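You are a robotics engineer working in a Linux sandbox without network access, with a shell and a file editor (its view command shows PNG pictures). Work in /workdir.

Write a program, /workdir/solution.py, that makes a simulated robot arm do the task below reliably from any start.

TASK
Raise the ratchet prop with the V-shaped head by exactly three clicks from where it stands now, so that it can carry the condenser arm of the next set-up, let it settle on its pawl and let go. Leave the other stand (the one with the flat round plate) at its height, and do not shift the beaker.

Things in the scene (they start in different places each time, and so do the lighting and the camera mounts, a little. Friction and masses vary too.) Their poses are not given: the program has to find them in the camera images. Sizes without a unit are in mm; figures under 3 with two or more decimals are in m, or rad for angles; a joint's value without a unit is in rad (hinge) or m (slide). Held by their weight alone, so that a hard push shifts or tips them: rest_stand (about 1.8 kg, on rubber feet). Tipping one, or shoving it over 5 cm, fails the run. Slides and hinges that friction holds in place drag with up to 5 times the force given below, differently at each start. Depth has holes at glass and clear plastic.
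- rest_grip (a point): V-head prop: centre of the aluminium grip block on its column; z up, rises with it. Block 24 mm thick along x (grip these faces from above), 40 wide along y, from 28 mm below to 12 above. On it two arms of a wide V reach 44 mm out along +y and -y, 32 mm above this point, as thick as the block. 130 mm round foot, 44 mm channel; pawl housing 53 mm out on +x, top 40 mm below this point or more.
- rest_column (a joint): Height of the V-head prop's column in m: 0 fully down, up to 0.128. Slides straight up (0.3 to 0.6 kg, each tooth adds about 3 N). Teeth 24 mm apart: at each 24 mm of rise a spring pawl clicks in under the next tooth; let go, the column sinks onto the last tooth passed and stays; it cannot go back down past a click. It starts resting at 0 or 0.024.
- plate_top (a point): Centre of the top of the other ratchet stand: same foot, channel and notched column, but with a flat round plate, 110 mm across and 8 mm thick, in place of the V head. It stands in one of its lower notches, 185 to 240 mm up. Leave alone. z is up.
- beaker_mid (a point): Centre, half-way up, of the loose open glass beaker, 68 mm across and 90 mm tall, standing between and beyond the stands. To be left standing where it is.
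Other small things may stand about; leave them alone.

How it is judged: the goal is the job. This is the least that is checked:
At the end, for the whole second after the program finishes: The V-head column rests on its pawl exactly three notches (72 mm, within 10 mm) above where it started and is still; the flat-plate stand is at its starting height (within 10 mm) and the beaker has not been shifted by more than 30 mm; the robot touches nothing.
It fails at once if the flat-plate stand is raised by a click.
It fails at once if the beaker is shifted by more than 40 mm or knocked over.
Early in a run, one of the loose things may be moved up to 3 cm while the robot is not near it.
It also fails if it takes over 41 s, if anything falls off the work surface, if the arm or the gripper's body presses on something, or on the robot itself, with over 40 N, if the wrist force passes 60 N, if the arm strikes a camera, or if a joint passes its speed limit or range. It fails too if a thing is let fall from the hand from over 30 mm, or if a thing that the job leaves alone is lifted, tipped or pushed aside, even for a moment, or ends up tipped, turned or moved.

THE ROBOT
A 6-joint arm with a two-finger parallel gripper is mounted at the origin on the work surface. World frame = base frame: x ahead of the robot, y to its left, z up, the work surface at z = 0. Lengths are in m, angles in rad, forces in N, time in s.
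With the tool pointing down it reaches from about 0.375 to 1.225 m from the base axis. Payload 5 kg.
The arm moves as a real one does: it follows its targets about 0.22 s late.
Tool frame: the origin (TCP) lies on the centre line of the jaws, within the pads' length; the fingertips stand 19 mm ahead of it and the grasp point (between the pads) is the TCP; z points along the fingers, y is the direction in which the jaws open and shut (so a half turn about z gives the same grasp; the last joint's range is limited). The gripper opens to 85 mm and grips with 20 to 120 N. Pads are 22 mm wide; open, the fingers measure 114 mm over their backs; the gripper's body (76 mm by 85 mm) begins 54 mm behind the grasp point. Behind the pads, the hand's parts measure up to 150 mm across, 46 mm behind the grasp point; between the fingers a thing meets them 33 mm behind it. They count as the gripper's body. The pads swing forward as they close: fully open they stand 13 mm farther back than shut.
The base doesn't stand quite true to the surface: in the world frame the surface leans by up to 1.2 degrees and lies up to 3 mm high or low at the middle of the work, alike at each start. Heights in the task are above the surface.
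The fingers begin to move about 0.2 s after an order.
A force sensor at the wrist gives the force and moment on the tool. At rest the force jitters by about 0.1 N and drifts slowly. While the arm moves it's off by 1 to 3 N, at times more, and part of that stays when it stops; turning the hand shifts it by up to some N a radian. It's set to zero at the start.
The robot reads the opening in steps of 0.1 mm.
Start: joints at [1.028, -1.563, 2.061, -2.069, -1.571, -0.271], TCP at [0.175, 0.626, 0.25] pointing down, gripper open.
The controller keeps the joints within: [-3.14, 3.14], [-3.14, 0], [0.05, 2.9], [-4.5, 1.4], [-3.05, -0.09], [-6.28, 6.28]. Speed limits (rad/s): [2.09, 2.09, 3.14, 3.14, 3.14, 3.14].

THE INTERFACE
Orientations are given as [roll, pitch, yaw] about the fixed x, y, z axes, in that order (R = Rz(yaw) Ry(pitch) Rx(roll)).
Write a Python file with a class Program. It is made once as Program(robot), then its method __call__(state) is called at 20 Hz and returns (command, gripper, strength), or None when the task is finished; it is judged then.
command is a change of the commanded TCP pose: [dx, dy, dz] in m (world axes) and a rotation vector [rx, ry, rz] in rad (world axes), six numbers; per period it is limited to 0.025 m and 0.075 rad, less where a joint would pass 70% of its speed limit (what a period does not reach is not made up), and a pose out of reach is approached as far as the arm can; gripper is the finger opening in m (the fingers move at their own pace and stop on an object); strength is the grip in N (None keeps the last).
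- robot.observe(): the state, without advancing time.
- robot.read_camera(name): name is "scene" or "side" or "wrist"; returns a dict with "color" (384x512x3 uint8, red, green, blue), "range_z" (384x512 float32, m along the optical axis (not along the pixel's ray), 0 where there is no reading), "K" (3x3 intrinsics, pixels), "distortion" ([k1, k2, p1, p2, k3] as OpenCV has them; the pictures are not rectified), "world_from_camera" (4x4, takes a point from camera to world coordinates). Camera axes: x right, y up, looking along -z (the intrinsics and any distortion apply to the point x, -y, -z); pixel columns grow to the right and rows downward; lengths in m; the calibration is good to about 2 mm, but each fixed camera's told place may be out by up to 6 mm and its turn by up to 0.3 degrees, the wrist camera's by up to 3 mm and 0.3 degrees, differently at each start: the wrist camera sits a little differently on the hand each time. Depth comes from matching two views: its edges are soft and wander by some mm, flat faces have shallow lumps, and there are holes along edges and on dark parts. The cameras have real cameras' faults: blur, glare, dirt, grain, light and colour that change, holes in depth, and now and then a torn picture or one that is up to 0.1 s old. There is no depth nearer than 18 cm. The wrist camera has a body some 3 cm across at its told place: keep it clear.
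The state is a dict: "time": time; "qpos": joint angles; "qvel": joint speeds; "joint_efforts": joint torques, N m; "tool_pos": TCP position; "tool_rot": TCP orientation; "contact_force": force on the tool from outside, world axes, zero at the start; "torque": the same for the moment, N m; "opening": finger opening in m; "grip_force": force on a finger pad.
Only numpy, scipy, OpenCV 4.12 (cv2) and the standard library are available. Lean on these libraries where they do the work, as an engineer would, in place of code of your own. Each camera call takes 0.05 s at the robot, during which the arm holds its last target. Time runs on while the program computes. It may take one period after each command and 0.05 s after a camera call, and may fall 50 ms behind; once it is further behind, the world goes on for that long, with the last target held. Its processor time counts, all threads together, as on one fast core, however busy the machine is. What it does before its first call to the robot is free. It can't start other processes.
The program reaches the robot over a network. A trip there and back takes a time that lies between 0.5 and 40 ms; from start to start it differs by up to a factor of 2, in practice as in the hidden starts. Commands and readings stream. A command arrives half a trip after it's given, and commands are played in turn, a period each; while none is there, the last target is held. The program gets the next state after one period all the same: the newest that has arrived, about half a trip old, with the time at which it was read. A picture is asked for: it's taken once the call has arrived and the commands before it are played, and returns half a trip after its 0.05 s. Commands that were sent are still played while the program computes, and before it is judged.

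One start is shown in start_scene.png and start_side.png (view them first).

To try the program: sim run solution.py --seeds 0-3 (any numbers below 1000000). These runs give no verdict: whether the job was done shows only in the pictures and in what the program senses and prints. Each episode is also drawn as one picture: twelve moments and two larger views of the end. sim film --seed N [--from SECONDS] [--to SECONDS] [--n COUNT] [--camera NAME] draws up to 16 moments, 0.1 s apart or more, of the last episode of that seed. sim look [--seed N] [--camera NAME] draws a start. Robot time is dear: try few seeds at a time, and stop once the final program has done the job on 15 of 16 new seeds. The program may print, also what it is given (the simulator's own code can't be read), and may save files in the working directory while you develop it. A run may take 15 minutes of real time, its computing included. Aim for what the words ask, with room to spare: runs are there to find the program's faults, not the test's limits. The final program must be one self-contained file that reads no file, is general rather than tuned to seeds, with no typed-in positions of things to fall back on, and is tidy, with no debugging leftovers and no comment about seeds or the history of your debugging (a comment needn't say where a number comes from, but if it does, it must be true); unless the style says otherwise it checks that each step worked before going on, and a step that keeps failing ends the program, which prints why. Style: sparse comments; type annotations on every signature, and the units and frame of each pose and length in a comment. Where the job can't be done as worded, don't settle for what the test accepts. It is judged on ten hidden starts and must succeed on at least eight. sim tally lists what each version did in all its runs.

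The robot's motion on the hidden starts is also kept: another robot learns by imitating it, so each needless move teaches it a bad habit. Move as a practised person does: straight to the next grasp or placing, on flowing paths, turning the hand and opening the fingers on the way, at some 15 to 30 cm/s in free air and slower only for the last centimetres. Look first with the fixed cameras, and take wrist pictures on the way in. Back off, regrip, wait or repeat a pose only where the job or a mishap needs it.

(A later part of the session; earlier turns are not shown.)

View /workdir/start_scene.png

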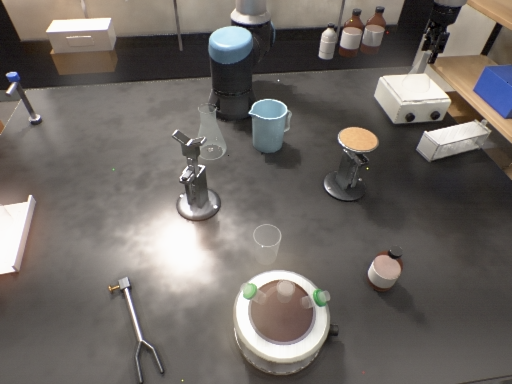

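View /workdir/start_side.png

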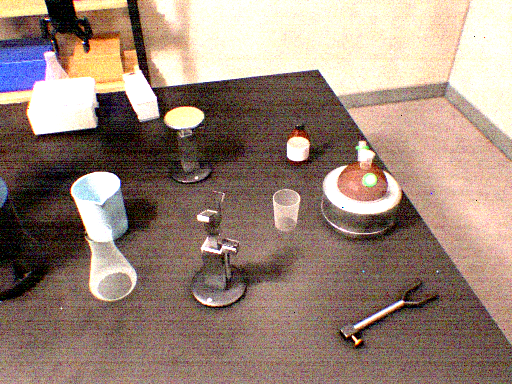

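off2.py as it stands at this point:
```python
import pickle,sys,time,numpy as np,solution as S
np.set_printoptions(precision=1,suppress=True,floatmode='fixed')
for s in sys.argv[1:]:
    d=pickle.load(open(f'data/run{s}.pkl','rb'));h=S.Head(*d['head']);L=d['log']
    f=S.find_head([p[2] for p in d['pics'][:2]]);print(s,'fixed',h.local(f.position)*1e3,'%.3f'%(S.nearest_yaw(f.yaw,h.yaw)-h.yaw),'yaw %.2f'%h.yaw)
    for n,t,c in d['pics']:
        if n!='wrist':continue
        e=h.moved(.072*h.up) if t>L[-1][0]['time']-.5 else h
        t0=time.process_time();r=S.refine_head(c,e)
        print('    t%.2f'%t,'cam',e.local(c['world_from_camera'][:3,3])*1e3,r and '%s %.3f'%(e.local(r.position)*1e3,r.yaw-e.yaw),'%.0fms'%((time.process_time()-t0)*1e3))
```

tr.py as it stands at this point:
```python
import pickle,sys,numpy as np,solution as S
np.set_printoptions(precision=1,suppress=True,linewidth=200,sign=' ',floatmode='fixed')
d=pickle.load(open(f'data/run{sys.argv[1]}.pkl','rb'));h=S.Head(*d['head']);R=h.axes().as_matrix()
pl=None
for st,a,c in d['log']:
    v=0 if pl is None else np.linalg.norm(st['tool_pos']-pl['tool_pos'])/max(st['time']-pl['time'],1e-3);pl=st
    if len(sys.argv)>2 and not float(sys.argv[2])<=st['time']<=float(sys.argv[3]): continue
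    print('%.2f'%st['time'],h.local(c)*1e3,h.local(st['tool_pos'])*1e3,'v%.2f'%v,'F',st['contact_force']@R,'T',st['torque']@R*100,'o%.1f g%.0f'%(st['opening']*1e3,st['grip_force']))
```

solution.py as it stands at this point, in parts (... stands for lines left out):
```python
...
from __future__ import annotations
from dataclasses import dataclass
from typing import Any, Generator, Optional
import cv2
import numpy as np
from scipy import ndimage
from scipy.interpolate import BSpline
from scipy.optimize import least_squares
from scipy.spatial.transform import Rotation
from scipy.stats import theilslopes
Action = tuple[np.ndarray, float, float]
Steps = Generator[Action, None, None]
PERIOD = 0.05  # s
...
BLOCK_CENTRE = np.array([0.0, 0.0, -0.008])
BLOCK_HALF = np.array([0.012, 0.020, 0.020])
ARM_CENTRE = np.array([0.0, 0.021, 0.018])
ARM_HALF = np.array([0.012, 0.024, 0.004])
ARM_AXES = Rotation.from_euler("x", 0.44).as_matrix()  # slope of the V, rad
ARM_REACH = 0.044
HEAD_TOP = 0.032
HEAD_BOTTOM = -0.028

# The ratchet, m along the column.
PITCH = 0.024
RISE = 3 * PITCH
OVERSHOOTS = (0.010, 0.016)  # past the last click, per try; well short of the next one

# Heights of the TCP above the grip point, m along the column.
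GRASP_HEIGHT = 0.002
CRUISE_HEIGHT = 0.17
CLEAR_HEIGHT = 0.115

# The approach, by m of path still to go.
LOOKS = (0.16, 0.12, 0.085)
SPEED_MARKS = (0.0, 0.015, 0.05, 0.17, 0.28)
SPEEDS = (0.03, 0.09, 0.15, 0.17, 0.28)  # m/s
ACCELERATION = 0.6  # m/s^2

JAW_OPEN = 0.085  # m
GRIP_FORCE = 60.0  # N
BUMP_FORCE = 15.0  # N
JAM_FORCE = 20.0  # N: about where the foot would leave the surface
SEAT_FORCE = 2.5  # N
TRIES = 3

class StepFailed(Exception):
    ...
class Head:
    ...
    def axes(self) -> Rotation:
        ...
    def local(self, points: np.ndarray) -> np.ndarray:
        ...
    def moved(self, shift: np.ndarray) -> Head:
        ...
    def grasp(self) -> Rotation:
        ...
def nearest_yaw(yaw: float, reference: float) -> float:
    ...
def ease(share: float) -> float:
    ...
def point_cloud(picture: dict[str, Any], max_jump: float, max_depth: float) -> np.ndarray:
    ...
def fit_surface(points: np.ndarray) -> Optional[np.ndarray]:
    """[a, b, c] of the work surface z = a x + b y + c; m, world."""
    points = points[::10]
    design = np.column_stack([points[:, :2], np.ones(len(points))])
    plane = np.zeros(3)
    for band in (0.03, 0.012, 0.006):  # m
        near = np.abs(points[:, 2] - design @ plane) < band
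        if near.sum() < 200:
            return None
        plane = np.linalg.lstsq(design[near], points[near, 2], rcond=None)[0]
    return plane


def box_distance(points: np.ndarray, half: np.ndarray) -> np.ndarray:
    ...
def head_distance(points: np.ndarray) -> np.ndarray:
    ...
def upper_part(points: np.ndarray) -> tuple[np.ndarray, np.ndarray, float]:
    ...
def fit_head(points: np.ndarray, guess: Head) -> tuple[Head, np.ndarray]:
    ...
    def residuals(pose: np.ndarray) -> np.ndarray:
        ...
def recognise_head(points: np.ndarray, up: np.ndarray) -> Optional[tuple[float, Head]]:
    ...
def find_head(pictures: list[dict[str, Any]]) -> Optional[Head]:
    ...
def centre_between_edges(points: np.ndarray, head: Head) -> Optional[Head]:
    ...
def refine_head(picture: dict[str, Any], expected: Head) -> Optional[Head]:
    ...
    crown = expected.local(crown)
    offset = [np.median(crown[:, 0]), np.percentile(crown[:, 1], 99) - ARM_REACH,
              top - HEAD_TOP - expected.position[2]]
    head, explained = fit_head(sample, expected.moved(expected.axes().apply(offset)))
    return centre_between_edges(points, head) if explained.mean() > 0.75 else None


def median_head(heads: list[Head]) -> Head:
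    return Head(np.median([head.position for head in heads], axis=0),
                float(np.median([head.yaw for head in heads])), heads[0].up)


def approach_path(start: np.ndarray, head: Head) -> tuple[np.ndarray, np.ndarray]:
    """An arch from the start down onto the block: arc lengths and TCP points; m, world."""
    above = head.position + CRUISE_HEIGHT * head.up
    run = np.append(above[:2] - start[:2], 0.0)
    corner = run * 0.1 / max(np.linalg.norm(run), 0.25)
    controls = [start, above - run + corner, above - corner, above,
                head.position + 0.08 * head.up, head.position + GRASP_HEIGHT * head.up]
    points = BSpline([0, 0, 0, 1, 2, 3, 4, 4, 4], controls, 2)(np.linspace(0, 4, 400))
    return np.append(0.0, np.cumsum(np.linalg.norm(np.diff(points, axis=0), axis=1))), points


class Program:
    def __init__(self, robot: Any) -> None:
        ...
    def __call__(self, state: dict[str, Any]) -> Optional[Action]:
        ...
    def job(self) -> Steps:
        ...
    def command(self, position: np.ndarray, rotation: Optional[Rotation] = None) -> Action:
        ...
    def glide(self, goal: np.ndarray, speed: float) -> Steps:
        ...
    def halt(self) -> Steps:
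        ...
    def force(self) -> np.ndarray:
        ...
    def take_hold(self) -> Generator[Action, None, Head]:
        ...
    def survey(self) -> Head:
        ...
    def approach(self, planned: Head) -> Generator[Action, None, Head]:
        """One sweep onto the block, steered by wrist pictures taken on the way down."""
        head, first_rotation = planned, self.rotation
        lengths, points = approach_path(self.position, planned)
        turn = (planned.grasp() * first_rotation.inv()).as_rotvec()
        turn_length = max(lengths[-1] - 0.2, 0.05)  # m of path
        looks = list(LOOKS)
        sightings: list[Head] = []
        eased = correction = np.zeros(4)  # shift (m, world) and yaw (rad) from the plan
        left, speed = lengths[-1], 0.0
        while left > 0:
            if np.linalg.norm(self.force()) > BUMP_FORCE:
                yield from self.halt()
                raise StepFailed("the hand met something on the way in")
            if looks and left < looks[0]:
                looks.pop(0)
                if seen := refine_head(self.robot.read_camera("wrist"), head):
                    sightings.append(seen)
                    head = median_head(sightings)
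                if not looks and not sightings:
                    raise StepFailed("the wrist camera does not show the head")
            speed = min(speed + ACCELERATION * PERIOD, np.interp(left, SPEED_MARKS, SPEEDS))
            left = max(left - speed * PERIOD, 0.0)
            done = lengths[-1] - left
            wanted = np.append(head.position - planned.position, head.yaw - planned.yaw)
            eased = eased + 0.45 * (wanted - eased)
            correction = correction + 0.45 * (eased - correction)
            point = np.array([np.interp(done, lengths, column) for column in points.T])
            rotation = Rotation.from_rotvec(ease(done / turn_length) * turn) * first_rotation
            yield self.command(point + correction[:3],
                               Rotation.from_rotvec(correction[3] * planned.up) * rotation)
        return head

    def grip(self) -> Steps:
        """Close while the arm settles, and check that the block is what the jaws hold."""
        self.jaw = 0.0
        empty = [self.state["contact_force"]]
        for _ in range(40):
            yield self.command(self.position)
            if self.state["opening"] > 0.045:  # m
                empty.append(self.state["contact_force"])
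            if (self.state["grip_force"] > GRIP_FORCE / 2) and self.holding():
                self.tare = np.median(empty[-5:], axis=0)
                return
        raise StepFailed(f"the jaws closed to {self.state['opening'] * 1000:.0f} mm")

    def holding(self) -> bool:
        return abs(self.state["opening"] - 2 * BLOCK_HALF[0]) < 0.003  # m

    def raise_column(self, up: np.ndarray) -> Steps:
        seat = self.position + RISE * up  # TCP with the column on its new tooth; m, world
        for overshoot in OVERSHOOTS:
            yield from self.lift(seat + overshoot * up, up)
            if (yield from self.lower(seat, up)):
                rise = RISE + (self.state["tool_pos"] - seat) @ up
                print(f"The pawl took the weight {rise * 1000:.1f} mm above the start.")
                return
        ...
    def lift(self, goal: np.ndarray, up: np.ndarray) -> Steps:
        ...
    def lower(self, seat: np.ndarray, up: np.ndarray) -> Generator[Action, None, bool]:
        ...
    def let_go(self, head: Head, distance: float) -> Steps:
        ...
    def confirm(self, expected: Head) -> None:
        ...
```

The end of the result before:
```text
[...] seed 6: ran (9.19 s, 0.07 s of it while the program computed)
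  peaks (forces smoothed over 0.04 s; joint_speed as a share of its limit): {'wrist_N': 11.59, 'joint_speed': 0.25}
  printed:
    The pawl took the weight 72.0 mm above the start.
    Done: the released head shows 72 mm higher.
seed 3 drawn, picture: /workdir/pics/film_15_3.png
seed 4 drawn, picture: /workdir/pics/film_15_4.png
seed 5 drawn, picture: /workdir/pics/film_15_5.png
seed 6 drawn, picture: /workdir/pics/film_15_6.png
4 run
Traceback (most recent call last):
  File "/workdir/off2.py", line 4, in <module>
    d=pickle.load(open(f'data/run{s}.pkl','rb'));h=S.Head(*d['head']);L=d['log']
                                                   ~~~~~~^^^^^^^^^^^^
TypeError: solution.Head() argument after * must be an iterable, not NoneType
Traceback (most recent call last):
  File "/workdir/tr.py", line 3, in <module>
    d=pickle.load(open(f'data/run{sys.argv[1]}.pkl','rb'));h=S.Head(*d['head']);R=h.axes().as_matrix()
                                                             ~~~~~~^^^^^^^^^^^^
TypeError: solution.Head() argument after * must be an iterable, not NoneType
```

```bash
cd /workdir; export OMP_NUM_THREADS=1; cat > hd.py <<'E'
import solution as S,numpy as np
def head(d):
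    up=S.find_head([p[2] for p in d['pics'][:2]]).up
    st,a,c=[l for l in d['log'] if l[1] is not None and l[1][1]==0][8]
    return S.Head(c-S.GRASP_HEIGHT*up,st['tool_rot'][2]-np.pi/2,up)
E
sed -i "s/S.Head(\*d\['head'\])/__import__('hd').head(d)/" off2.py tr.py wv.py; python3 off2.py 3 4 5 6; python3 tr.py 5 4.0 20; python3 tr.py 3 5.5 9 | awk 'NR%2'
```

```text
3 fixed [-19.7  13.3  -5.6] 0.051 yaw 0.13
    t3.83 cam [ -7.6 133.5 287.9] [-2.3 -1.5 -0.7] -0.041 7ms
    t4.09 cam [  2.6  91.3 268.6] [-0.0 -0.0 -0.0] 0.014 9ms
    t4.40 cam [ 19.1  72.4 234.6] [0.7 0.8 0.1] 0.000 12ms
    t9.11 cam [ 23.9  70.4 236.2] [ 0.1  0.8 -0.1] 0.004 11ms
4 fixed [-8.0 20.5  4.1] 0.028 yaw 0.78
    t4.06 cam [ 31.9 133.4 296.9] [-0.1 -0.7 -0.1] -0.000 9ms
    t4.38 cam [ 19.4  92.3 273.7] [ 0.0  0.0 -0.0] -0.002 10ms
    t4.63 cam [ 22.0  74.7 239.4] [0.1 0.3 0.0] 0.005 10ms
    t9.30 cam [ 23.9  70.4 236.5] [0.3 0.3 0.1] 0.009 8ms
5 fixed [-0.8 -3.6  5.4] 0.015 yaw -0.29
    t2.83 cam [-14.3  87.4 297.5] [-0.5 -0.1 -0.0] 0.014 8ms
    t3.08 cam [ 14.4  72.3 277.6] [-0.0  0.2  0.0] -0.021 12ms
    t3.39 cam [ 22.4  70.4 237.8] [ 0.0 -0.1  0.2] -0.000 9ms
    t8.99 cam [ 24.3  70.9 235.0] [-2.1  4.0  0.4] -0.003 8ms
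6 fixed [-19.3  -1.2  -2.2] -0.035 yaw -0.24
    t2.62 cam [-26.5  93.9 290.0] [-23.8  -3.0   0.0] 0.000 10ms
    t2.88 cam [ -1.4  74.0 271.5] [ 0.0 -0.0  0.1] -0.000 10ms
    t3.18 cam [  4.4  68.7 236.6] [ 0.0  0.0 -0.0] 0.002 9ms
    t7.83 cam [ 23.8  70.7 236.3] [ 0.8  0.6 -0.1] 0.004 9ms
4.04 [-0.0 -0.0  5.0] [  0.1   0.0  27.5] v0.11 F [ 1.7 -0.8  1.2] T [ 1.2  2.0  1.0] o85.0 g0
4.09 [-0.0 -0.0  2.9] [  0.1   0.0  22.3] v0.10 F [ 0.2  0.0 -0.2] T [-0.0  2.8  0.7] o85.0 g0
4.14 [-0.0  0.0  2.0] [ 0.1 -0.0 17.5] v0.10 F [-0.9 -0.3 -0.9] T [-0.3  4.0 -0.6] o85.0 g0
4.19 [-0.0  0.0  2.0] [ 0.0 -0.0 13.4] v0.08 F [ 0.0  0.1  0.3] T [-0.0  2.9 -0.5] o85.0 g0
4.24 [-0.0  0.0  2.0] [ 0.0 -0.0 10.0] v0.07 F [ 1.2  0.6 -0.2] T [-0.3  2.3  0.6] o85.0 g0
4.29 [-0.0  0.0  2.0] [-0.0 -0.0  7.3] v0.05 F [-0.1 -0.1  0.1] T [ 0.2  3.1  1.2] o85.0 g0
4.34 [-0.0  0.0  2.0] [-0.1 -0.0  5.3] v0.04 F [ 0.4  0.3  0.7] T [-0.0  5.0 -0.2] o85.0 g0
4.39 [-0.0  0.0  2.0] [-0.1 -0.0  4.0] v0.03 F [ 0.2  0.1  0.2] T [-1.0  5.5  0.7] o85.0 g0
4.44 [-0.0  0.0  2.0] [-0.1 -0.0  3.2] v0.02 F [-5.0  0.5  4.7] T [  0.5 162.4  -1.7] o79.5 g2
4.49 [-0.0  0.0  2.0] [-0.2  0.0  2.8] v0.01 F [-6.8  0.2  6.9] T [  0.9 206.4  -0.8] o72.8 g3
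4.54 [-0.0  0.0  2.0] [-0.2  0.1  2.5] v0.00 F [-6.8  0.1  7.2] T [ -1.5 217.4  -0.0] o65.8 g3
4.59 [-0.0  0.0  2.0] [-0.2  0.1  2.4] v0.00 F [-6.8  0.0  8.0] T [ -1.9 231.9   0.6] o58.6 g4
4.64 [-0.0  0.0  2.0] [-0.2  0.1  2.3] v0.00 F [-7.2 -0.0  8.3] T [ -2.7 235.6  -0.0] o51.2 g4
4.69 [-0.0  0.0  2.0] [-0.2  0.1  2.3] v0.00 F [-7.2  0.2  9.0] T [ -3.0 231.1   0.7] o43.5 g4
4.74 [-0.0  0.0  2.0] [-0.1  0.1  2.3] v0.00 F [-7.1 -0.0  8.7] T [ -7.7 228.5   2.0] o35.7 g4
4.79 [-0.0  0.0  2.0] [-0.2  0.1  2.2] v0.00 F [-6.1 -0.4  4.7] T [ -5.5 189.8   3.4] o27.8 g3
4.84 [-0.0  0.0  2.4] [-0.5  0.1  1.8] v0.01 F [-2.2  0.5 -7.8] T [  2.3  11.1  15.9] o23.3 g58
4.89 [-0.0  0.0  3.4] [-0.2 -0.1  1.7] v0.01 F [ 0.0  0.3 -4.6] T [  7.9 -76.5   1.1] o23.3 g59
4.94 [-0.0  0.0  5.1] [-0.2 -0.0  1.8] v0.00 F [-0.3  0.3 -3.9] T [  7.3 -50.2   1.0] o23.3 g59
4.99 [-0.0  0.0  7.5] [-0.2 -0.1  1.9] v0.00 F [-0.2  0.2 -4.9] T [ 11.2 -65.5   1.6] o23.3 g59
5.04 [-0.0  0.0 10.5] [-0.2 -0.1  2.1] v0.00 F [ 0.3  0.9 -5.0] T [ 11.0 -71.4   2.6] o23.3 g59
5.09 [-0.0  0.0 14.0] [-0.2 -0.1  2.8] v0.01 F [-0.1  0.9 -4.8] T [ 12.9 -69.4   2.1] o23.3 g59
5.14 [-0.0  0.0 18.0] [-0.2 -0.1  3.9] v0.02 F [ 0.7  0.7 -4.7] T [ 14.0 -76.8   2.4] o23.3 g59
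5.19 [-0.0  0.0 22.5] [-0.2 -0.1  5.6] v0.03 F [ 0.9  0.5 -5.1] T [ 17.3 -80.3   0.5] o23.3 g59
5.24 [-0.0  0.0 27.3] [-0.2 -0.1  7.9] v0.05 F [ 0.1  0.1 -5.0] T [ 17.5 -83.2   2.6] o23.3 g59
5.29 [-0.0  0.0 32.4] [-0.2 -0.1 10.6] v0.06 F [ 0.8  0.4 -7.8] T [  21.8 -105.8    2.5] o23.3 g59
5.34 [-0.0  0.0 37.6] [-0.2 -0.1 13.8] v0.06 F [ 1.3  1.6 -9.2] T [  26.4 -124.1    2.7] o23.3 g59
5.39 [-0.0  0.0 43.0] [-0.2 -0.1 17.6] v0.07 F [ 1.5  1.4 -8.3] T [  26.3 -119.2    1.2] o23.3 g59
5.44 [-0.0  0.0 48.4] [-0.2 -0.1 21.8] v0.08 F [ 0.4  0.5 -6.8] T [ 20.5 -93.4   2.6] o23.3 g59
5.49 [-0.0  0.0 53.6] [-0.1 -0.1 26.5] v0.09 F [-0.3  0.4 -5.6] T [ 15.9 -77.7   2.5] o23.3 g59
5.54 [-0.0  0.0 58.7] [-0.0 -0.1 31.3] v0.10 F [ 1.0  0.7 -5.8] T [ 14.5 -94.9   1.6] o23.3 g59
5.59 [-0.0  0.0 63.5] [-0.0 -0.1 36.2] v0.10 F [ 2.4  1.3 -8.6] T [  17.0 -126.1    2.5] o23.3 g59
5.64 [-0.0  0.0 68.0] [-0.1 -0.1 41.3] v0.10 F [ 0.9  0.3 -7.9] T [  18.3 -136.9    2.7] o23.3 g59
5.69 [-0.0  0.0 72.0] [ 0.0 -0.0 46.5] v0.10 F [ 0.7 -0.2 -5.5] T [  15.6 -103.5    1.9] o23.3 g59
5.74 [-0.0  0.0 75.5] [ 0.0 -0.0 51.6] v0.10 F [ 0.0  1.4 -5.3] T [ 10.7 -95.3  -0.1] o23.3 g59
5.79 [-0.0  0.0 78.5] [ 0.1 -0.0 56.6] v0.10 F [ 1.3  0.1 -4.0] T [   9.3 -107.7   -0.7] o23.3 g59
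5.84 [-0.0  0.0 80.9] [ 0.1 -0.0 61.2] v0.09 F [ 1.5  0.2 -6.3] T [  13.0 -140.2    0.0] o23.3 g59
5.89 [-0.0  0.0 82.6] [ 0.0 -0.1 65.5] v0.09 F [ 1.2 -0.1 -6.0] T [  14.1 -143.1    2.8] o23.3 g59
5.94 [-0.0  0.0 83.6] [ 0.1 -0.0 69.6] v0.08 F [ 0.1  0.1 -5.3] T [  11.0 -117.1    0.1] o23.3 g59
5.99 [-0.0  0.0 84.0] [ 0.1 -0.0 73.1] v0.07 F [ 1.4 -0.1 -3.5] T [   8.5 -123.1    1.7] o23.3 g59
6.04 [-0.0  0.0 83.8] [  0.1   0.0  76.2] v0.06 F [ 2.0 -0.3 -4.7] T [   7.0 -116.6   -0.5] o23.3 g59
6.09 [-0.0  0.0 83.3] [ 0.1 -0.0 78.6] v0.05 F [ 1.0  0.3 -4.5] T [   6.4 -119.1    0.3] o23.3 g60
6.14 [-0.0  0.0 82.5] [ 0.1 -0.0 80.4] v0.04 F [ 0.9  0.6 -4.5] T [   5.6 -119.5    0.6] o23.3 g60
6.19 [-0.0  0.0 81.4] [ 0.1 -0.0 81.7] v0.02 F [ 1.4 -0.4 -6.0] T [   8.2 -134.1    0.2] o23.3 g59
6.24 [-0.0  0.0 80.1] [ 0.0 -0.0 82.2] v0.01 F [ 1.3  0.1 -6.2] T [  11.0 -145.0    0.7] o23.3 g59
6.29 [-0.0  0.0 78.7] [ 0.1 -0.0 82.4] v0.00 F [ 1.5  0.2 -6.0] T [  13.1 -148.8    0.4] o23.3 g59
6.34 [-0.0  0.0 77.4] [ 0.1 -0.0 82.2] v0.00 F [ 1.1  0.1 -3.8] T [  10.8 -124.8    0.1] o23.3 g60
6.39 [-0.0  0.0 76.1] [ 0.1 -0.0 81.7] v0.01 F [ 0.8  0.2 -3.8] T [  10.7 -120.6   -0.4] o23.3 g60
6.44 [-0.0  0.0 75.0] [ 0.1 -0.0 80.9] v0.02 F [ 1.0  0.4 -3.3] T [   9.8 -114.1   -0.3] o23.3 g60
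6.49 [-0.0  0.0 74.2] [ 0.1 -0.0 79.9] v0.02 F [ 1.0 -0.1 -3.3] T [   7.2 -113.0    0.2] o23.3 g60
6.54 [-0.0  0.0 73.7] [ 0.1 -0.0 78.8] v0.02 F [ 1.2  0.4 -3.6] T [   8.0 -116.2    0.6] o23.3 g60
6.59 [-0.0  0.0 73.5] [ 0.1 -0.0 77.6] v0.02 F [ 0.6  0.4 -3.0] T [   6.7 -118.6    1.0] o23.3 g60
6.64 [-0.0  0.0 73.5] [ 0.1 -0.0 76.5] v0.02 F [ 1.1  0.5 -2.9] T [   6.8 -122.5    1.9] o23.3 g60
6.69 [-0.0  0.0 73.5] [ 0.1 -0.0 75.6] v0.02 F [ 0.9  0.4 -2.9] T [   6.3 -126.6    1.5] o23.3 g60
6.74 [-0.0  0.0 73.4] [ 0.1 -0.1 74.8] v0.02 F [ 0.8 -0.5 -3.0] T [   4.9 -127.2    1.5] o23.3 g60
6.79 [-0.0  0.0 73.4] [ 0.1 -0.1 74.3] v0.01 F [ 0.9 -0.2 -3.5] T [   4.9 -128.5    0.8] o23.3 g60
6.84 [-0.0  0.0 73.3] [ 0.1 -0.1 74.0] v0.01 F [ 1.3 -0.3 -3.5] T [   4.7 -126.3    1.1] o23.3 g60
6.89 [-0.0  0.0 73.2] [ 0.1 -0.1 73.7] v0.00 F [ 1.0  0.2 -3.3] T [   4.9 -124.4    0.5] o23.3 g60
6.94 [-0.0  0.0 73.1] [ 0.1 -0.0 73.6] v0.00 F [ 0.9  0.1 -3.3] T [   5.1 -122.6    1.2] o23.3 g60
6.99 [-0.0  0.0 73.0] [ 0.1 -0.0 73.4] v0.00 F [ 1.0  0.3 -3.3] T [   4.7 -122.0    1.6] o23.3 g60
7.04 [-0.0  0.0 72.9] [ 0.1 -0.0 73.3] v0.00 F [ 0.9  0.2 -3.2] T [   4.9 -121.6    0.9] o23.3 g60
7.09 [-0.0  0.0 72.7] [ 0.1 -0.0 73.3] v0.00 F [ 0.8  0.0 -3.0] T [   3.8 -120.4   -0.4] o23.3 g60
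7.14 [-0.0  0.0 72.6] [ 0.1 -0.0 73.2] v0.00 F [ 0.8 -0.0 -3.3] T [   4.0 -120.1    0.3] o23.3 g60
7.19 [-0.0  0.0 72.5] [ 0.1 -0.0 73.0] v0.00 F [ 0.9  0.1 -3.0] T [   3.8 -119.6    0.7] o23.3 g60
7.24 [-0.0  0.0 72.3] [ 0.1 -0.0 72.9] v0.00 F [ 0.8  0.1 -3.2] T [   3.7 -119.1    1.2] o23.3 g60
7.29 [-0.0  0.0 72.2] [ 0.1 -0.0 72.8] v0.00 F [ 0.6 -0.0 -1.8] T [   2.7 -105.4    0.2] o23.3 g60
7.34 [-0.0  0.0 72.0] [ 0.1 -0.0 72.8] v0.00 F [-0.1 -0.1 -0.7] T [ -1.9 -89.4   1.3] o23.3 g60
7.39 [-0.0  0.0 71.9] [ 0.2 -0.0 72.7] v0.00 F [-0.1 -0.3  0.2] T [ -4.7 -75.3   2.7] o23.3 g60
7.44 [-0.0  0.0 71.8] [  0.2   0.0  72.7] v0.00 F [-0.7 -0.5  1.9] T [ -7.3 -58.0   1.8] o23.3 g60
7.49 [-0.0  0.0 71.6] [  0.2   0.0  72.6] v0.00 F [-0.8 -0.1  2.9] T [-11.2 -42.2  -0.1] o23.3 g60
7.54 [-0.0  0.0 71.5] [  0.3   0.1  72.6] v0.00 F [-1.6 -0.4  4.4] T [-14.1 -23.9   0.9] o23.3 g61
7.59 [-0.0  0.0 71.4] [  0.3   0.1  72.5] v0.00 F [-1.9 -0.6  5.6] T [-18.5  -8.7   0.5] o23.3 g61
7.64 [-0.0  0.0 71.3] [  0.3   0.1  72.4] v0.00 F [-2.2 -0.4  6.8] T [-20.4  10.3  -0.7] o23.3 g61
7.69 [-0.0  0.0 71.2] [  0.3   0.1  72.4] v0.00 F [-2.9 -0.7  8.0] T [-25.6  26.1  -0.5] o23.3 g61
7.74 [-0.0  0.0 71.1] [  0.4   0.1  72.4] v0.00 F [-3.4 -0.6  9.2] T [-28.5  42.7   0.1] o23.3 g61
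7.79 [  0.4   0.1  72.3] [  0.4   0.1  72.3] v0.00 F [-3.6 -0.9 10.7] T [-31.1  58.8   1.3] o23.3 g61
7.84 [  0.4   0.1  72.3] [  0.4   0.1  72.3] v0.00 F [-3.8 -1.0 11.3] T [-34.1  71.4   0.2] o23.3 g61
7.89 [  0.4   0.1  72.3] [  0.5   0.2  72.3] v0.00 F [-4.0 -1.0 11.2] T [-35.2  74.7  -1.3] o23.3 g61
7.94 [  0.4   0.1  72.3] [  0.5   0.2  72.4] v0.00 F [-3.0 -0.7  8.5] T [-33.9  49.3   0.4] o23.3 g61
7.99 [  0.4   0.1  72.3] [  0.5   0.2  72.5] v0.00 F [-2.5 -0.7  6.4] T [-28.5  28.5  -1.0] o23.3 g61
8.04 [  0.4   0.1  73.6] [  0.3   0.1  72.2] v0.01 F [ 2.1  0.4 -0.5] T [ -2.4 -30.6   0.7] o29.2 g0
8.09 [  0.4   0.1  77.3] [  0.2   0.1  72.1] v0.00 F [ 0.4 -0.1  0.1] T [ 0.4  3.4 -0.6] o36.6 g0
8.14 [  0.4   0.1  83.3] [  0.3   0.1  72.2] v0.00 F [ 0.2 -0.0 -0.3] T [ 1.3  3.5 -0.5] o44.0 g0
8.19 [  0.4   0.1  91.4] [  0.3   0.1  72.5] v0.01 F [ 0.3 -0.0 -0.6] T [ 0.3  5.7  0.5] o51.5 g0
8.24 [   0.4    0.1  101.1] [  0.3   0.1  73.7] v0.02 F [ 0.1  0.3 -1.2] T [ 0.6  3.2 -0.1] o58.9 g0
8.29 [   0.4    0.1  112.1] [  0.2   0.1  76.0] v0.05 F [ 0.4  0.6 -1.1] T [ 1.2  2.6  0.4] o66.0 g0
8.34 [   0.4    0.1  123.8] [  0.2   0.1  80.0] v0.08 F [-0.1  0.9 -1.4] T [ 0.6  3.9  1.5] o73.0 g0
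8.39 [   0.4    0.1  135.8] [  0.3   0.1  85.7] v0.11 F [ 0.1 -0.2 -2.3] T [ 0.5  2.8  0.0] o79.7 g0
8.44 [   0.4    0.1  147.6] [  0.4   0.1  93.0] v0.15 F [ 0.3  0.3 -1.2] T [ 1.9  1.2  1.8] o84.7 g0
8.49 [   0.4    0.1  158.6] [   0.5    0.2  101.7] v0.17 F [-0.0  0.4 -1.2] T [ 1.5  1.3 -0.9] o85.0 g0
8.54 [   0.4    0.1  168.3] [   0.6    0.2  111.6] v0.20 F [ 0.4  1.5 -0.7] T [ 1.6  2.3 -1.2] o85.0 g0
8.59 [   0.4    0.1  176.4] [   0.7    0.3  122.2] v0.21 F [ 0.2  2.4 -0.4] T [ 2.6  2.8  0.9] o85.0 g0
8.64 [   0.4    0.1  182.4] [   0.8    0.3  133.1] v0.22 F [ 0.2  1.6 -0.1] T [ 1.1  2.5  0.2] o85.0 g0
8.69 [   0.4    0.1  186.1] [   0.9    0.3  143.8] v0.21 F [ 1.7 -0.6 -1.5] T [ 1.0  3.9 -0.9] o85.0 g0
8.74 [   0.4    0.1  187.3] [   1.0    0.4  154.0] v0.20 F [ 2.5  0.4  0.6] T [ 1.0  3.4 -0.8] o85.0 g0
8.79 [   0.4    0.1  187.3] [   1.0    0.4  163.0] v0.18 F [ 2.0  0.8  1.1] T [ 1.4  2.2 -0.9] o85.0 g0
8.84 [   0.4    0.1  187.3] [   0.9    0.3  170.7] v0.15 F [ 0.4  0.8  0.9] T [ 1.6  4.4  0.5] o85.0 g0
8.89 [   0.4    0.1  187.3] [   0.9    0.3  176.5] v0.12 F [ 0.2  0.4  1.6] T [ 0.6  3.5  0.7] o85.0 g0
8.94 [   0.4    0.1  187.3] [   0.8    0.3  180.6] v0.08 F [ 0.2  0.6  1.6] T [ 1.6  2.8 -0.5] o85.0 g0
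8.99 [   0.4    0.1  187.3] [   0.7    0.3  183.2] v0.05 F [-0.2 -0.6  0.8] T [ 1.6  3.0  1.7] o85.0 g0
5.51 [-0.0  0.0  2.0] [-0.0  0.0  2.8] v0.01 F [-0.5  0.0 -0.5] T [ 3.0  3.4 -0.1] o73.9 g0
5.61 [-0.0  0.0  2.0] [-0.0  0.0  2.3] v0.00 F [-0.3  0.3 -0.0] T [ 2.9  4.6  2.1] o59.8 g0
5.71 [-0.0  0.0  2.0] [ 0.0 -0.0  2.1] v0.00 F [-0.4  0.4  0.1] T [ 1.1  3.1  0.1] o44.7 g0
5.81 [-0.0  0.0  2.0] [ 0.0 -0.0  2.1] v0.00 F [-0.4  0.2 -0.0] T [ 3.2  3.1  1.8] o29.0 g0
5.91 [-0.0  0.0  3.4] [ 0.3 -0.1  2.2] v0.00 F [ 3.2  0.5  1.2] T [ 14.9 -84.7   0.2] o23.0 g64
6.01 [-0.0  0.0  7.5] [ 0.2 -0.1  2.3] v0.00 F [ 3.2  0.0 -1.1] T [ -2.5 -97.6   1.6] o23.0 g63
6.11 [-0.0  0.0 14.0] [ 0.0  0.1  2.8] v0.01 F [ 3.4 -2.0 -6.9] T [ -65.6 -123.6    0.4] o23.0 g63
6.21 [-0.0  0.0 22.5] [-0.0  0.1  5.4] v0.03 F [ 3.0 -2.5 -6.9] T [ -75.2 -127.4    0.0] o23.0 g63
6.31 [-0.0  0.0 32.4] [-0.0  0.1 10.2] v0.05 F [ 2.7 -1.4 -7.7] T [ -77.5 -123.5    0.5] o23.0 g62
6.41 [-0.0  0.0 43.0] [-0.2  0.3 16.9] v0.07 F [  2.8  -0.6 -11.1] T [-57.7 -65.9   0.8] o23.0 g62
6.51 [-0.0  0.0 53.6] [-0.1  0.2 25.5] v0.09 F [ 1.2 -1.8 -6.3] T [-49.1 -56.9   4.2] o23.0 g63
6.61 [-0.0  0.0 63.5] [-0.1  0.1 35.3] v0.10 F [ 1.4 -1.3 -8.3] T [-49.5 -35.0   3.2] o23.0 g62
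6.71 [-0.0  0.0 72.0] [-0.1  0.2 45.4] v0.10 F [ 0.7 -0.7 -8.4] T [-61.6 -45.4   2.5] o23.0 g62
6.81 [-0.0  0.0 78.5] [-0.0  0.1 55.6] v0.10 F [ 1.4 -1.1 -7.3] T [-46.5 -34.0   2.7] o23.0 g63
6.91 [-0.0  0.0 82.6] [-0.1  0.2 64.6] v0.09 F [  1.5  -1.8 -10.0] T [-57.3 -41.6  -1.2] o23.0 g62
7.01 [-0.0  0.0 84.0] [-0.1  0.1 72.3] v0.07 F [ 1.7 -1.8 -6.7] T [-55.1 -32.2   2.5] o23.0 g63
7.11 [-0.0  0.0 83.3] [-0.1  0.1 78.0] v0.05 F [ 1.5 -1.2 -6.8] T [-50.0 -30.5   1.8] o23.0 g63
7.21 [-0.0  0.0 81.4] [-0.1  0.1 81.2] v0.03 F [ 0.8 -1.3 -6.6] T [-52.8 -31.8   2.1] o23.0 g63
7.31 [-0.0  0.0 78.7] [-0.1  0.1 82.3] v0.01 F [ 0.7 -2.0 -6.7] T [-55.3 -36.7   2.2] o23.0 g63
7.41 [-0.0  0.0 76.1] [-0.0 -0.0 81.8] v0.01 F [ 0.6 -1.4 -4.1] T [-47.8 -18.7   1.9] o23.0 g63
7.51 [-0.0  0.0 74.2] [-0.0  0.0 80.0] v0.02 F [ 1.1 -1.6 -4.2] T [-48.6 -24.4   0.8] o23.0 g63
7.61 [-0.0  0.0 73.5] [-0.0  0.0 77.7] v0.02 F [ 0.7 -1.4 -3.6] T [-47.9 -31.0   1.8] o23.0 g63
7.71 [-0.0  0.0 73.5] [-0.0  0.1 75.6] v0.02 F [ 1.0 -1.6 -3.8] T [-49.4 -40.0   2.4] o23.0 g63
7.81 [-0.0  0.0 73.4] [-0.0  0.1 74.3] v0.01 F [ 0.7 -2.0 -3.3] T [-47.6 -43.6   2.1] o23.0 g63
7.91 [ 0.1 -0.1 74.0] [ 0.1 -0.1 74.0] v0.00 F [-0.9  1.0  3.8] T [ 26.9  27.7   3.0] o23.0 g64
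8.01 [ 0.1 -0.1 74.0] [ 0.1 -0.1 73.9] v0.00 F [-1.8  2.0  6.1] T [ 61.6  60.3   3.2] o23.0 g64
8.11 [ 0.1 -0.1 74.0] [ 0.1 -0.1 73.9] v0.00 F [-1.1  1.5  3.3] T [ 42.6  37.1   2.3] o23.0 g64
8.21 [ 0.1 -0.1 78.9] [ 0.1 -0.1 73.9] v0.00 F [-0.7  0.1 -0.3] T [ 3.5  4.3  0.0] o35.0 g0
8.31 [ 0.1 -0.1 93.0] [ 0.0 -0.0 74.1] v0.00 F [-0.7  0.4 -0.4] T [ 3.1  3.7  1.0] o49.9 g0
8.41 [  0.1  -0.1 113.7] [-0.0  0.0 77.2] v0.04 F [-0.6 -0.6 -1.0] T [ 2.7  4.0  0.8] o64.6 g0
8.51 [  0.1  -0.1 137.5] [-0.0 -0.0 86.3] v0.11 F [ 0.4 -0.1 -0.8] T [ 2.3  4.4 -0.1] o78.3 g0
8.61 [  0.1  -0.1 160.2] [  0.1  -0.2 101.9] v0.17 F [-0.1  0.2 -1.0] T [ 2.2  4.6  0.4] o85.0 g0
8.71 [  0.1  -0.1 178.0] [  0.3  -0.4 122.1] v0.21 F [ 0.3  0.3 -1.4] T [ 2.4  4.0 -1.1] o85.0 g0
8.81 [  0.1  -0.1 187.7] [  0.5  -0.6 143.7] v0.22 F [-0.9 -0.4  0.8] T [ 2.5  4.0  0.7] o85.0 g0
8.91 [  0.1  -0.1 189.0] [  0.5  -0.6 163.2] v0.19 F [ 0.0 -0.7 -0.2] T [ 3.7  3.3 -0.4] o85.0 g0
```

```bash
cd /workdir; sim film --seed 5 --from 3.1 --to 4.6 --n 16 --camera wrist; sim film --seed 6 --from 2.3 --to 3.4 --n 12 --camera side
```

```text
picture: /workdir/pics/part_0_5.png
picture: /workdir/pics/part_1_6.png
```

View /workdir/pics/part_0_5.png

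View /workdir/pics/part_1_6.png

```bash
cd /workdir; python3 tr.py 5 3.0 4.05|cut -c1-75; echo; python3 tr.py 6 2.5 3.5|cut -c1-75
```

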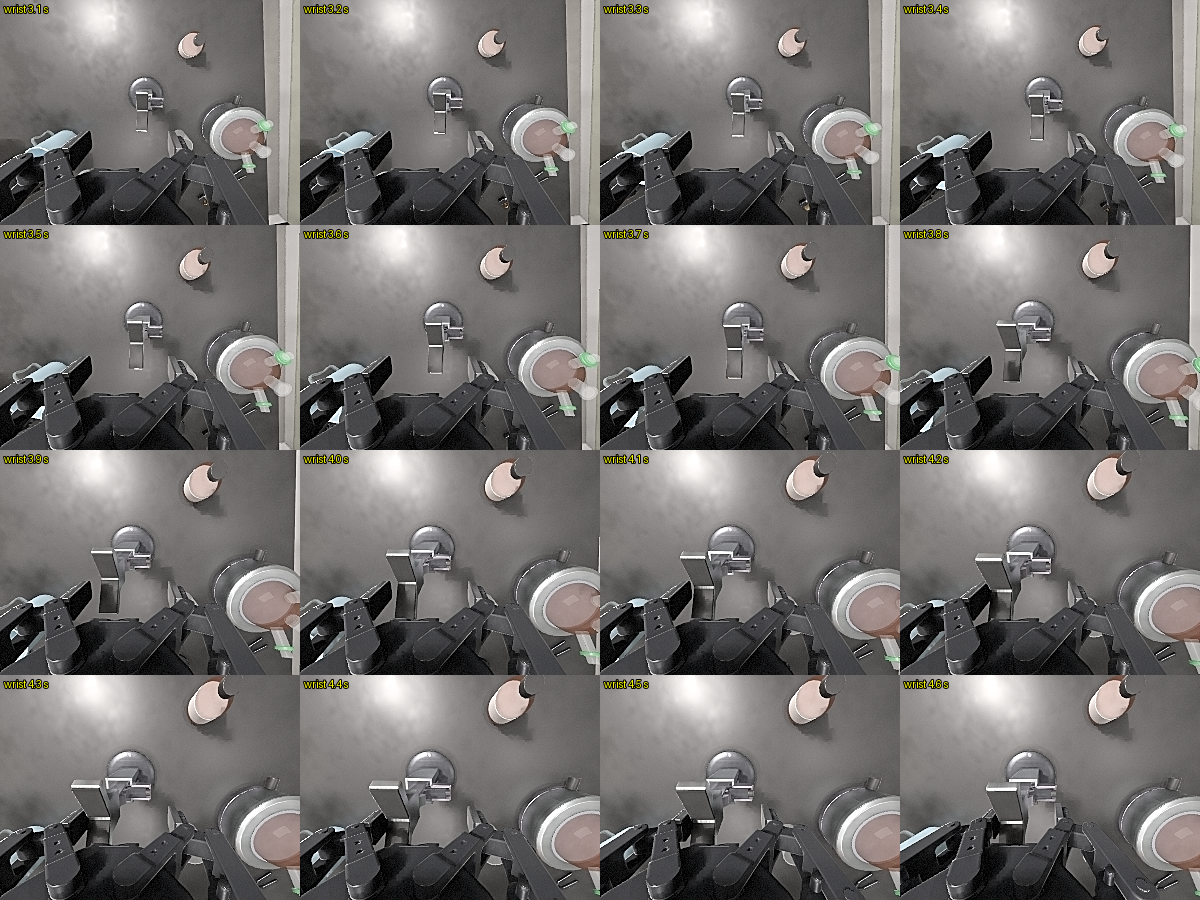

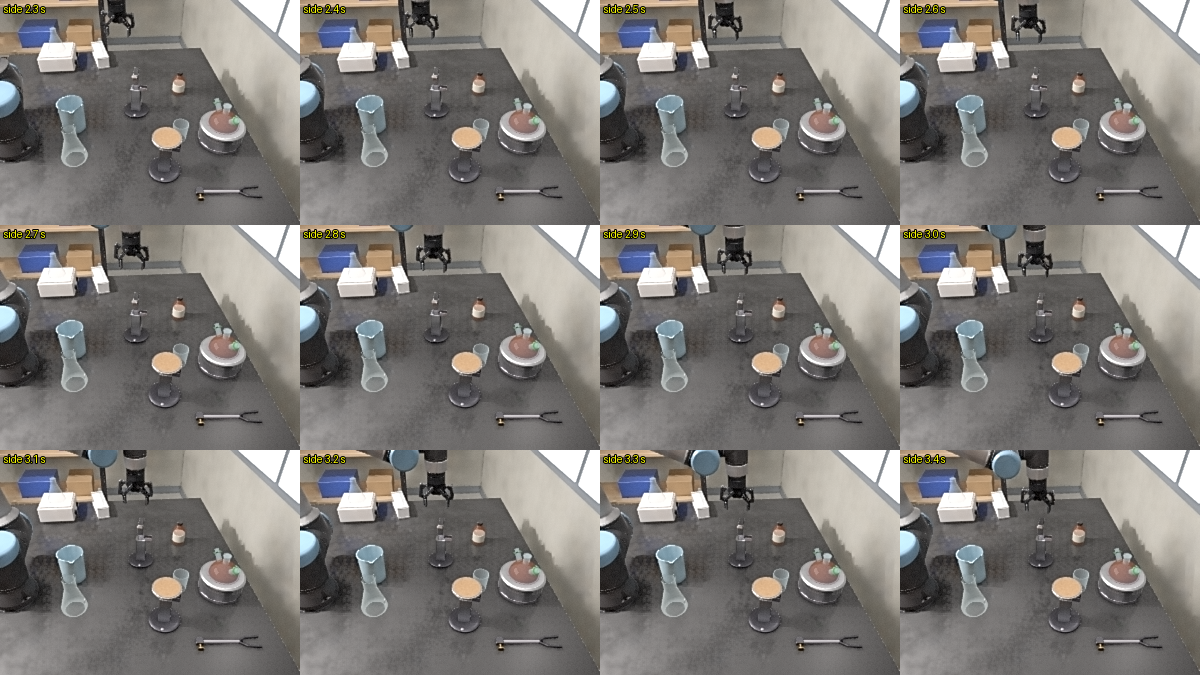

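```text
3.03 [ -0.5  -1.0 122.5] [-12.4   3.2 160.5] v0.13 F [ 1.9 -0.6  0.7] T [-5
3.08 [ -0.5  -0.7 114.0] [ -8.7   1.5 155.1] v0.13 F [-0.1 -0.4  0.5] T [-4
3.19 [ -0.4  -0.4 105.6] [ -3.7  -0.2 139.8] v0.15 F [ 1.3 -1.1  0.7] T [-3
3.24 [-0.3 -0.3 97.5] [ -2.5  -0.6 133.6] v0.13 F [ 0.6  0.0  1.1] T [-0.7 
3.29 [-0.3 -0.2 89.5] [ -1.7  -0.7 127.7] v0.12 F [-0.3 -0.3  2.9] T [-1.4 
3.34 [-0.3 -0.1 81.6] [ -1.0  -0.6 121.3] v0.13 F [-0.5 -0.2  1.0] T [-0.9 
3.39 [-0.2 -0.1 73.8] [ -0.6  -0.5 114.3] v0.14 F [ 0.3 -0.0  0.5] T [ 0.9 
3.49 [-0.2 -0.0 66.1] [-0.3 -0.3 99.4] v0.15 F [-1.5 -1.2 -1.0] T [ 0.2  2.
3.54 [-0.1 -0.0 58.4] [-0.3 -0.2 93.0] v0.13 F [ 0.4 -0.4 -0.6] T [-0.4  5.
3.59 [-0.1 -0.0 50.9] [-0.2 -0.1 87.1] v0.12 F [-1.2  0.3  0.0] T [ 1.9  3.
3.64 [-0.0 -0.0 43.5] [-0.1 -0.1 80.9] v0.12 F [-0.3  0.4 -0.5] T [ 1.1  4.
3.69 [-0.0 -0.0 36.7] [ 0.1 -0.0 74.3] v0.13 F [ 0.3  1.2  0.0] T [ 0.3  5.
3.74 [-0.0 -0.0 30.5] [  0.1   0.0  67.3] v0.14 F [ 1.3 -0.1 -0.4] T [ 0.9 
3.79 [-0.0 -0.0 24.8] [  0.1   0.1  60.0] v0.15 F [ 0.9 -0.7 -0.7] T [ 0.0 
3.84 [-0.0 -0.0 19.7] [  0.2   0.0  52.9] v0.14 F [ 0.3 -0.6 -1.3] T [-0.3 
3.89 [-0.0 -0.0 14.9] [  0.1   0.1  46.0] v0.14 F [ 0.5  1.2 -1.5] T [ 1.2 
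3.94 [-0.0 -0.0 10.9] [  0.2   0.1  39.4] v0.13 F [-0.4 -0.2  0.4] T [-0.4 
3.99 [-0.0 -0.0  7.6] [  0.1   0.0  33.2] v0.12 F [ 0.3  0.4  0.2] T [ 1.3 
4.04 [-0.0 -0.0  5.0] [  0.1   0.0  27.5] v0.11 F [ 1.7 -0.8  1.2] T [ 1.2 

2.52 [-29.8   6.5 157.2] [-69.0  36.2 168.9] v0.22 F [ 2.3 -0.1  1.6] T [-2
2.58 [-25.3   3.2 150.9] [-60.6  30.0 168.0] v0.21 F [ 1.7 -0.4  2.2] T [-1
2.62 [-23.1   0.5 144.0] [-52.6  24.1 166.6] v0.20 F [ 0.5  0.3  1.6] T [-2
2.73 [-22.2  -1.2 136.6] [-39.0  14.0 160.7] v0.18 F [ 2.1  0.1 -1.4] T [-7
2.77 [-22.2  -2.2 128.8] [-34.2  10.2 157.3] v0.14 F [ 1.0 -1.3  1.0] T [-4
2.83 [-22.7  -2.5 121.0] [-30.4   7.1 153.5] v0.12 F [ 0.5 -1.3  2.4] T [-2
2.88 [-20.7  -2.4 113.1] [-27.4   4.5 148.8] v0.12 F [ 0.2 -0.6  0.3] T [-3
2.98 [-18.3  -2.2 105.3] [-24.1   0.4 135.8] v0.13 F [-0.6 -1.1 -0.5] T [-4
3.03 [-16.3  -2.0  97.4] [-23.5  -0.7 130.4] v0.11 F [-1.4 -0.4 -0.4] T [-0
3.08 [-14.8  -1.8  89.6] [-22.6  -1.3 125.3] v0.11 F [-0.1  0.9  0.6] T [-1
3.13 [-13.7  -1.7  81.8] [-21.3  -1.6 119.6] v0.12 F [-1.1  1.5  1.7] T [-1
3.18 [-10.6  -1.3  74.1] [-19.8  -1.8 113.1] v0.13 F [ 0.4  1.4  2.3] T [-0
3.28 [-7.5 -0.9 66.4] [-16.8  -1.8  99.1] v0.14 F [-0.2 -0.3 -0.6] T [ 0.7 
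3.33 [-5.1 -0.6 58.8] [-15.6  -1.7  92.9] v0.12 F [-0.2  0.4  0.4] T [-0.3 
3.38 [-3.3 -0.4 51.2] [-14.2  -1.6  87.2] v0.12 F [-0.9 -0.2  0.3] T [-0.5 
3.43 [-2.1 -0.3 43.8] [-12.3  -1.4  81.1] v0.13 F [-0.8  0.4  1.5] T [-1.1 
3.48 [-1.3 -0.2 37.0] [-10.0  -1.2  74.6] v0.14 F [-0.3  0.1  0.0] T [ 0.3
```

```bash
cd /workdir; export OMP_NUM_THREADS=1; cat > ed2.py <<'E'
s=open('solution.py').read()
def between(a,b,new):
    global s
    i=s.index(a); j=s.index(b,i) if b else len(s)
    s=s[:i]+new+s[j:]
def rep(a,b):
    global s
    assert a in s,a
    s=s.replace(a,b)
rep("HEAD_BOTTOM = -0.028\n","HEAD_BOTTOM = -0.028\nFOOT_RADIUS = 0.065\n")
rep("LOOKS = (0.16, 0.12, 0.085)\n","LOOKS = (0.165, 0.125, 0.085, 0.03, 0.0)\nHEAD_IN_RANGE = 0.06  # nearer than this the head has no depth, but the foot has\n")
rep("JAW_OPEN = ","MOVED = 0.006  # m: sightings this far apart mean that the prop was moved\nJAW_OPEN = ")
between('def median_head','def approach_path','''def locate_by_foot(picture: dict[str, Any], expected: Head) -> Optional[Head]:
    """Shift the expected head over the round foot as a wrist picture shows it."""
    cell, half = 0.002, 60  # a top view in the head frame: m per cell, cells to each side
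    points = point_cloud(picture, 0.012, 0.7)
    cells = np.rint(expected.local(points)[:, :2] / cell).astype(int)
    near = (np.abs(cells) <= half).all(axis=1)
    points, cells = points[near], cells[near] + half
    plane = fit_surface(points[np.hypot(*(cells - half).T) * cell > FOOT_RADIUS + 0.03])
    if plane is None:
        return None
    height = points[:, 2] - points[:, :2] @ plane[:2] - plane[2]  # m above the surface
    view = np.zeros((2 * half + 1, 2 * half + 1), np.float32)
    view[tuple(cells[height < 0.005].T)] = -1.0
    view[tuple(cells[(height > 0.005) & (height < 0.025)].T)] = 1.0
    radius = np.hypot(*np.mgrid[-40:41, -40:41]) * cell
    rim = np.sign(FOOT_RADIUS - radius) * (np.abs(radius - FOOT_RADIUS) < 0.014)
    scores = cv2.matchTemplate(view, rim.astype(np.float32), cv2.TM_CCORR)
    row, col = np.unravel_index(scores.argmax(), scores.shape)
    votes = view[row:row + len(rim), col:col + len(rim)] * rim
    if any(side.sum() < max(100, 0.7 * np.abs(side).sum())
           for side in (votes[rim > 0], votes[rim < 0])):
        return None
    offset = (np.array([row, col]) - len(scores) // 2) * cell
    return expected.moved(expected.axes().apply(np.append(offset, 0.0)))


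def merge_sightings(heads: list[Head]) -> Head:
    """The median of the sightings, but for the place only those since the prop last moved."""
    last = heads[-1]
    offsets = last.local(np.array([head.position for head in heads]))  # m, head frame
    place = np.median(offsets[np.hypot(*offsets[:, :2].T) < MOVED, :2], axis=0)
    shift = last.axes().apply(np.append(place, np.median(offsets[:, 2])))
    return Head(last.position + shift, float(np.median([head.yaw for head in heads])), last.up)


''')
rep("points = points[::10]","points = points[::1 + len(points) // 8000]")
between("        looks = list(LOOKS)","    def holding",'''        looks = list(LOOKS)
        sightings: list[Head] = []
        located = False
        eased = correction = np.zeros(4)  # shift (m, world) and yaw (rad) from the plan
        left, speed, off_line = lengths[-1], 0.0, 0.0  # m, m/s, m
        while looks or off_line > 0.0005:
            if np.linalg.norm(self.force()) > BUMP_FORCE:
                yield from self.halt()
                raise StepFailed("the hand met something on the way in")
            elapsed = PERIOD
            if looks and left <= looks[0]:
                looks.pop(0)
                picture = self.robot.read_camera("wrist")
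                elapsed += PERIOD
                if left > HEAD_IN_RANGE and (seen := refine_head(picture, head)):
                    sightings.append(seen)
                    head = merge_sightings(sightings)
                elif seen := locate_by_foot(picture, head):
                    if not sightings or np.linalg.norm(seen.position - head.position) > MOVED:
                        head = seen
                located = located or seen is not None
            if left < HEAD_IN_RANGE and not located:
                raise StepFailed("the wrist camera does not show the prop")
            wanted = np.append(head.position - planned.position, head.yaw - planned.yaw)
            eased = eased + 0.45 * (wanted - eased)
            correction = correction + 0.45 * (eased - correction)
            off_line = np.linalg.norm((wanted - correction)[:3])
            speed = min(speed + ACCELERATION * PERIOD, np.interp(left, SPEED_MARKS, SPEEDS))
            if left < HEAD_IN_RANGE and off_line > 2 * MOVED:
                speed = SPEEDS[0]
            left = max(left - speed * elapsed, 0.0)
            done = lengths[-1] - left
            point = np.array([np.interp(done, lengths, column) for column in points.T])
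            rotation = Rotation.from_rotvec(ease(done / turn_length) * turn) * first_rotation
            yield self.command(point + correction[:3],
                               Rotation.from_rotvec(correction[3] * planned.up) * rotation)
        return head

    def grip(self) -> Steps:
        """Close while the arm settles, and check that the block is what the jaws hold."""
        self.jaw = 0.0
        readings = []
        for _ in range(40):
            yield self.command(self.position)
            readings.append(self.state["contact_force"])
            if self.state["grip_force"] > GRIP_FORCE / 2 and self.holding():
                self.tare = np.median(readings[:7], axis=0)  # from before the pads touched
                return
        raise StepFailed(f"the jaws closed to {self.state['opening'] * 1000:.0f} mm")

''')
open('solution.py','w').write(s)
E
python3 ed2.py
cat >> off2.py <<'E'
        t0=time.process_time();rs=[S.locate_by_foot(c,e.moved(np.array(m))) for m in([0,0,0],[.021,-.021,0],[-.029,0,0])]
        print('          foot',*[r and e.local(r.position)[:2]*1e3 for r in rs],'%.0fms'%((time.process_time()-t0)*333))
E
python3 off2.py 3 4 5 6
```

```text
3 fixed [-19.7  13.3  -5.6] 0.051 yaw 0.13
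    t3.83 cam [ -7.6 133.5 287.9] [-2.3 -1.5 -0.7] -0.042 7ms
          foot [0.0 0.0] [0.0 0.4] [-0.7 -0.1] 24ms
    t4.09 cam [  2.5  91.4 268.5] [-0.0 -0.0 -0.0] 0.014 9ms
          foot [-0.0  2.0] [0.0 0.4] [-0.7  1.9] 23ms
    t4.40 cam [ 19.1  72.4 234.6] [0.7 0.8 0.1] 0.000 13ms
          foot [-0.0  2.0] [0.0 0.4] [1.3 1.9] 23ms
    t9.11 cam [ 23.9  70.4 236.2] [ 0.1  0.9 -0.1] 0.004 11ms
          foot [-0.0  2.0] [0.0 0.4] [-0.7  1.9] 22ms
4 fixed [-8.0 20.5  4.1] 0.028 yaw 0.78
    t4.06 cam [ 31.9 133.5 296.8] [-0.1 -0.7 -0.1] -0.000 9ms
          foot [0.0 0.0] [ 2.2 -1.7] [ 1.4 -1.6] 19ms
    t4.38 cam [ 19.4  92.3 273.7] [ 0.0  0.0 -0.0] -0.002 10ms
          foot [-0.0 -2.0] [ 0.2 -1.7] [-0.6 -1.6] 19ms
    t4.63 cam [ 22.0  74.7 239.4] [0.1 0.3 0.0] 0.005 10ms
          foot [ 2.0 -0.0] [ 0.2 -1.7] [ 1.4 -1.6] 19ms
    t9.30 cam [ 23.9  70.4 236.4] [0.3 0.3 0.1] 0.009 8ms
          foot [ 2.0 -2.0] [ 2.2 -1.7] [ 1.4 -1.6] 18ms
5 fixed [-0.8 -3.6  5.4] 0.015 yaw -0.29
    t2.83 cam [-14.3  87.5 297.5] [-0.5 -0.1 -0.0] 0.014 8ms
          foot [0.0 0.0] [ 0.1 -0.1] [ 0.2 -0.3] 18ms
    t3.08 cam [ 14.4  72.3 277.6] [-0.0  0.2  0.0] -0.021 12ms
          foot [2.0 2.0] [2.1 1.9] [0.2 1.7] 18ms
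    t3.39 cam [ 22.4  70.4 237.8] [ 0.0 -0.1  0.2] -0.000 10ms
          foot [2.0 0.0] [ 2.1 -0.1] [ 2.2 -0.3] 18ms
    t8.99 cam [ 24.3  70.9 235.0] [-2.1  4.0  0.4] -0.003 11ms
          foot [-2.0  6.0] [-1.9  3.9] [-1.8  3.7] 17ms
6 fixed [-19.3  -1.1  -2.1] -0.034 yaw -0.24
    t2.62 cam [-26.5  93.9 290.1] [-23.8  -3.0   0.0] -0.000 10ms
          foot [-24.0  -2.0] None [-24.2  -2.9] 22ms
    t2.88 cam [ -1.3  74.0 271.5] [ 0.0 -0.0  0.1] -0.000 10ms
          foot [0.0 0.0] [-0.6  0.6] [-0.2 -0.9] 22ms
    t3.18 cam [  4.4  68.7 236.6] [ 0.0  0.0 -0.0] 0.002 9ms
          foot [0.0 0.0] [-0.6  0.6] [-0.2  1.1] 22ms
    t7.83 cam [ 23.9  70.7 236.3] [ 0.8  0.6 -0.1] 0.004 9ms
          foot [0.0 0.0] [-0.6  0.6] [-0.2 -0.9] 19ms
```

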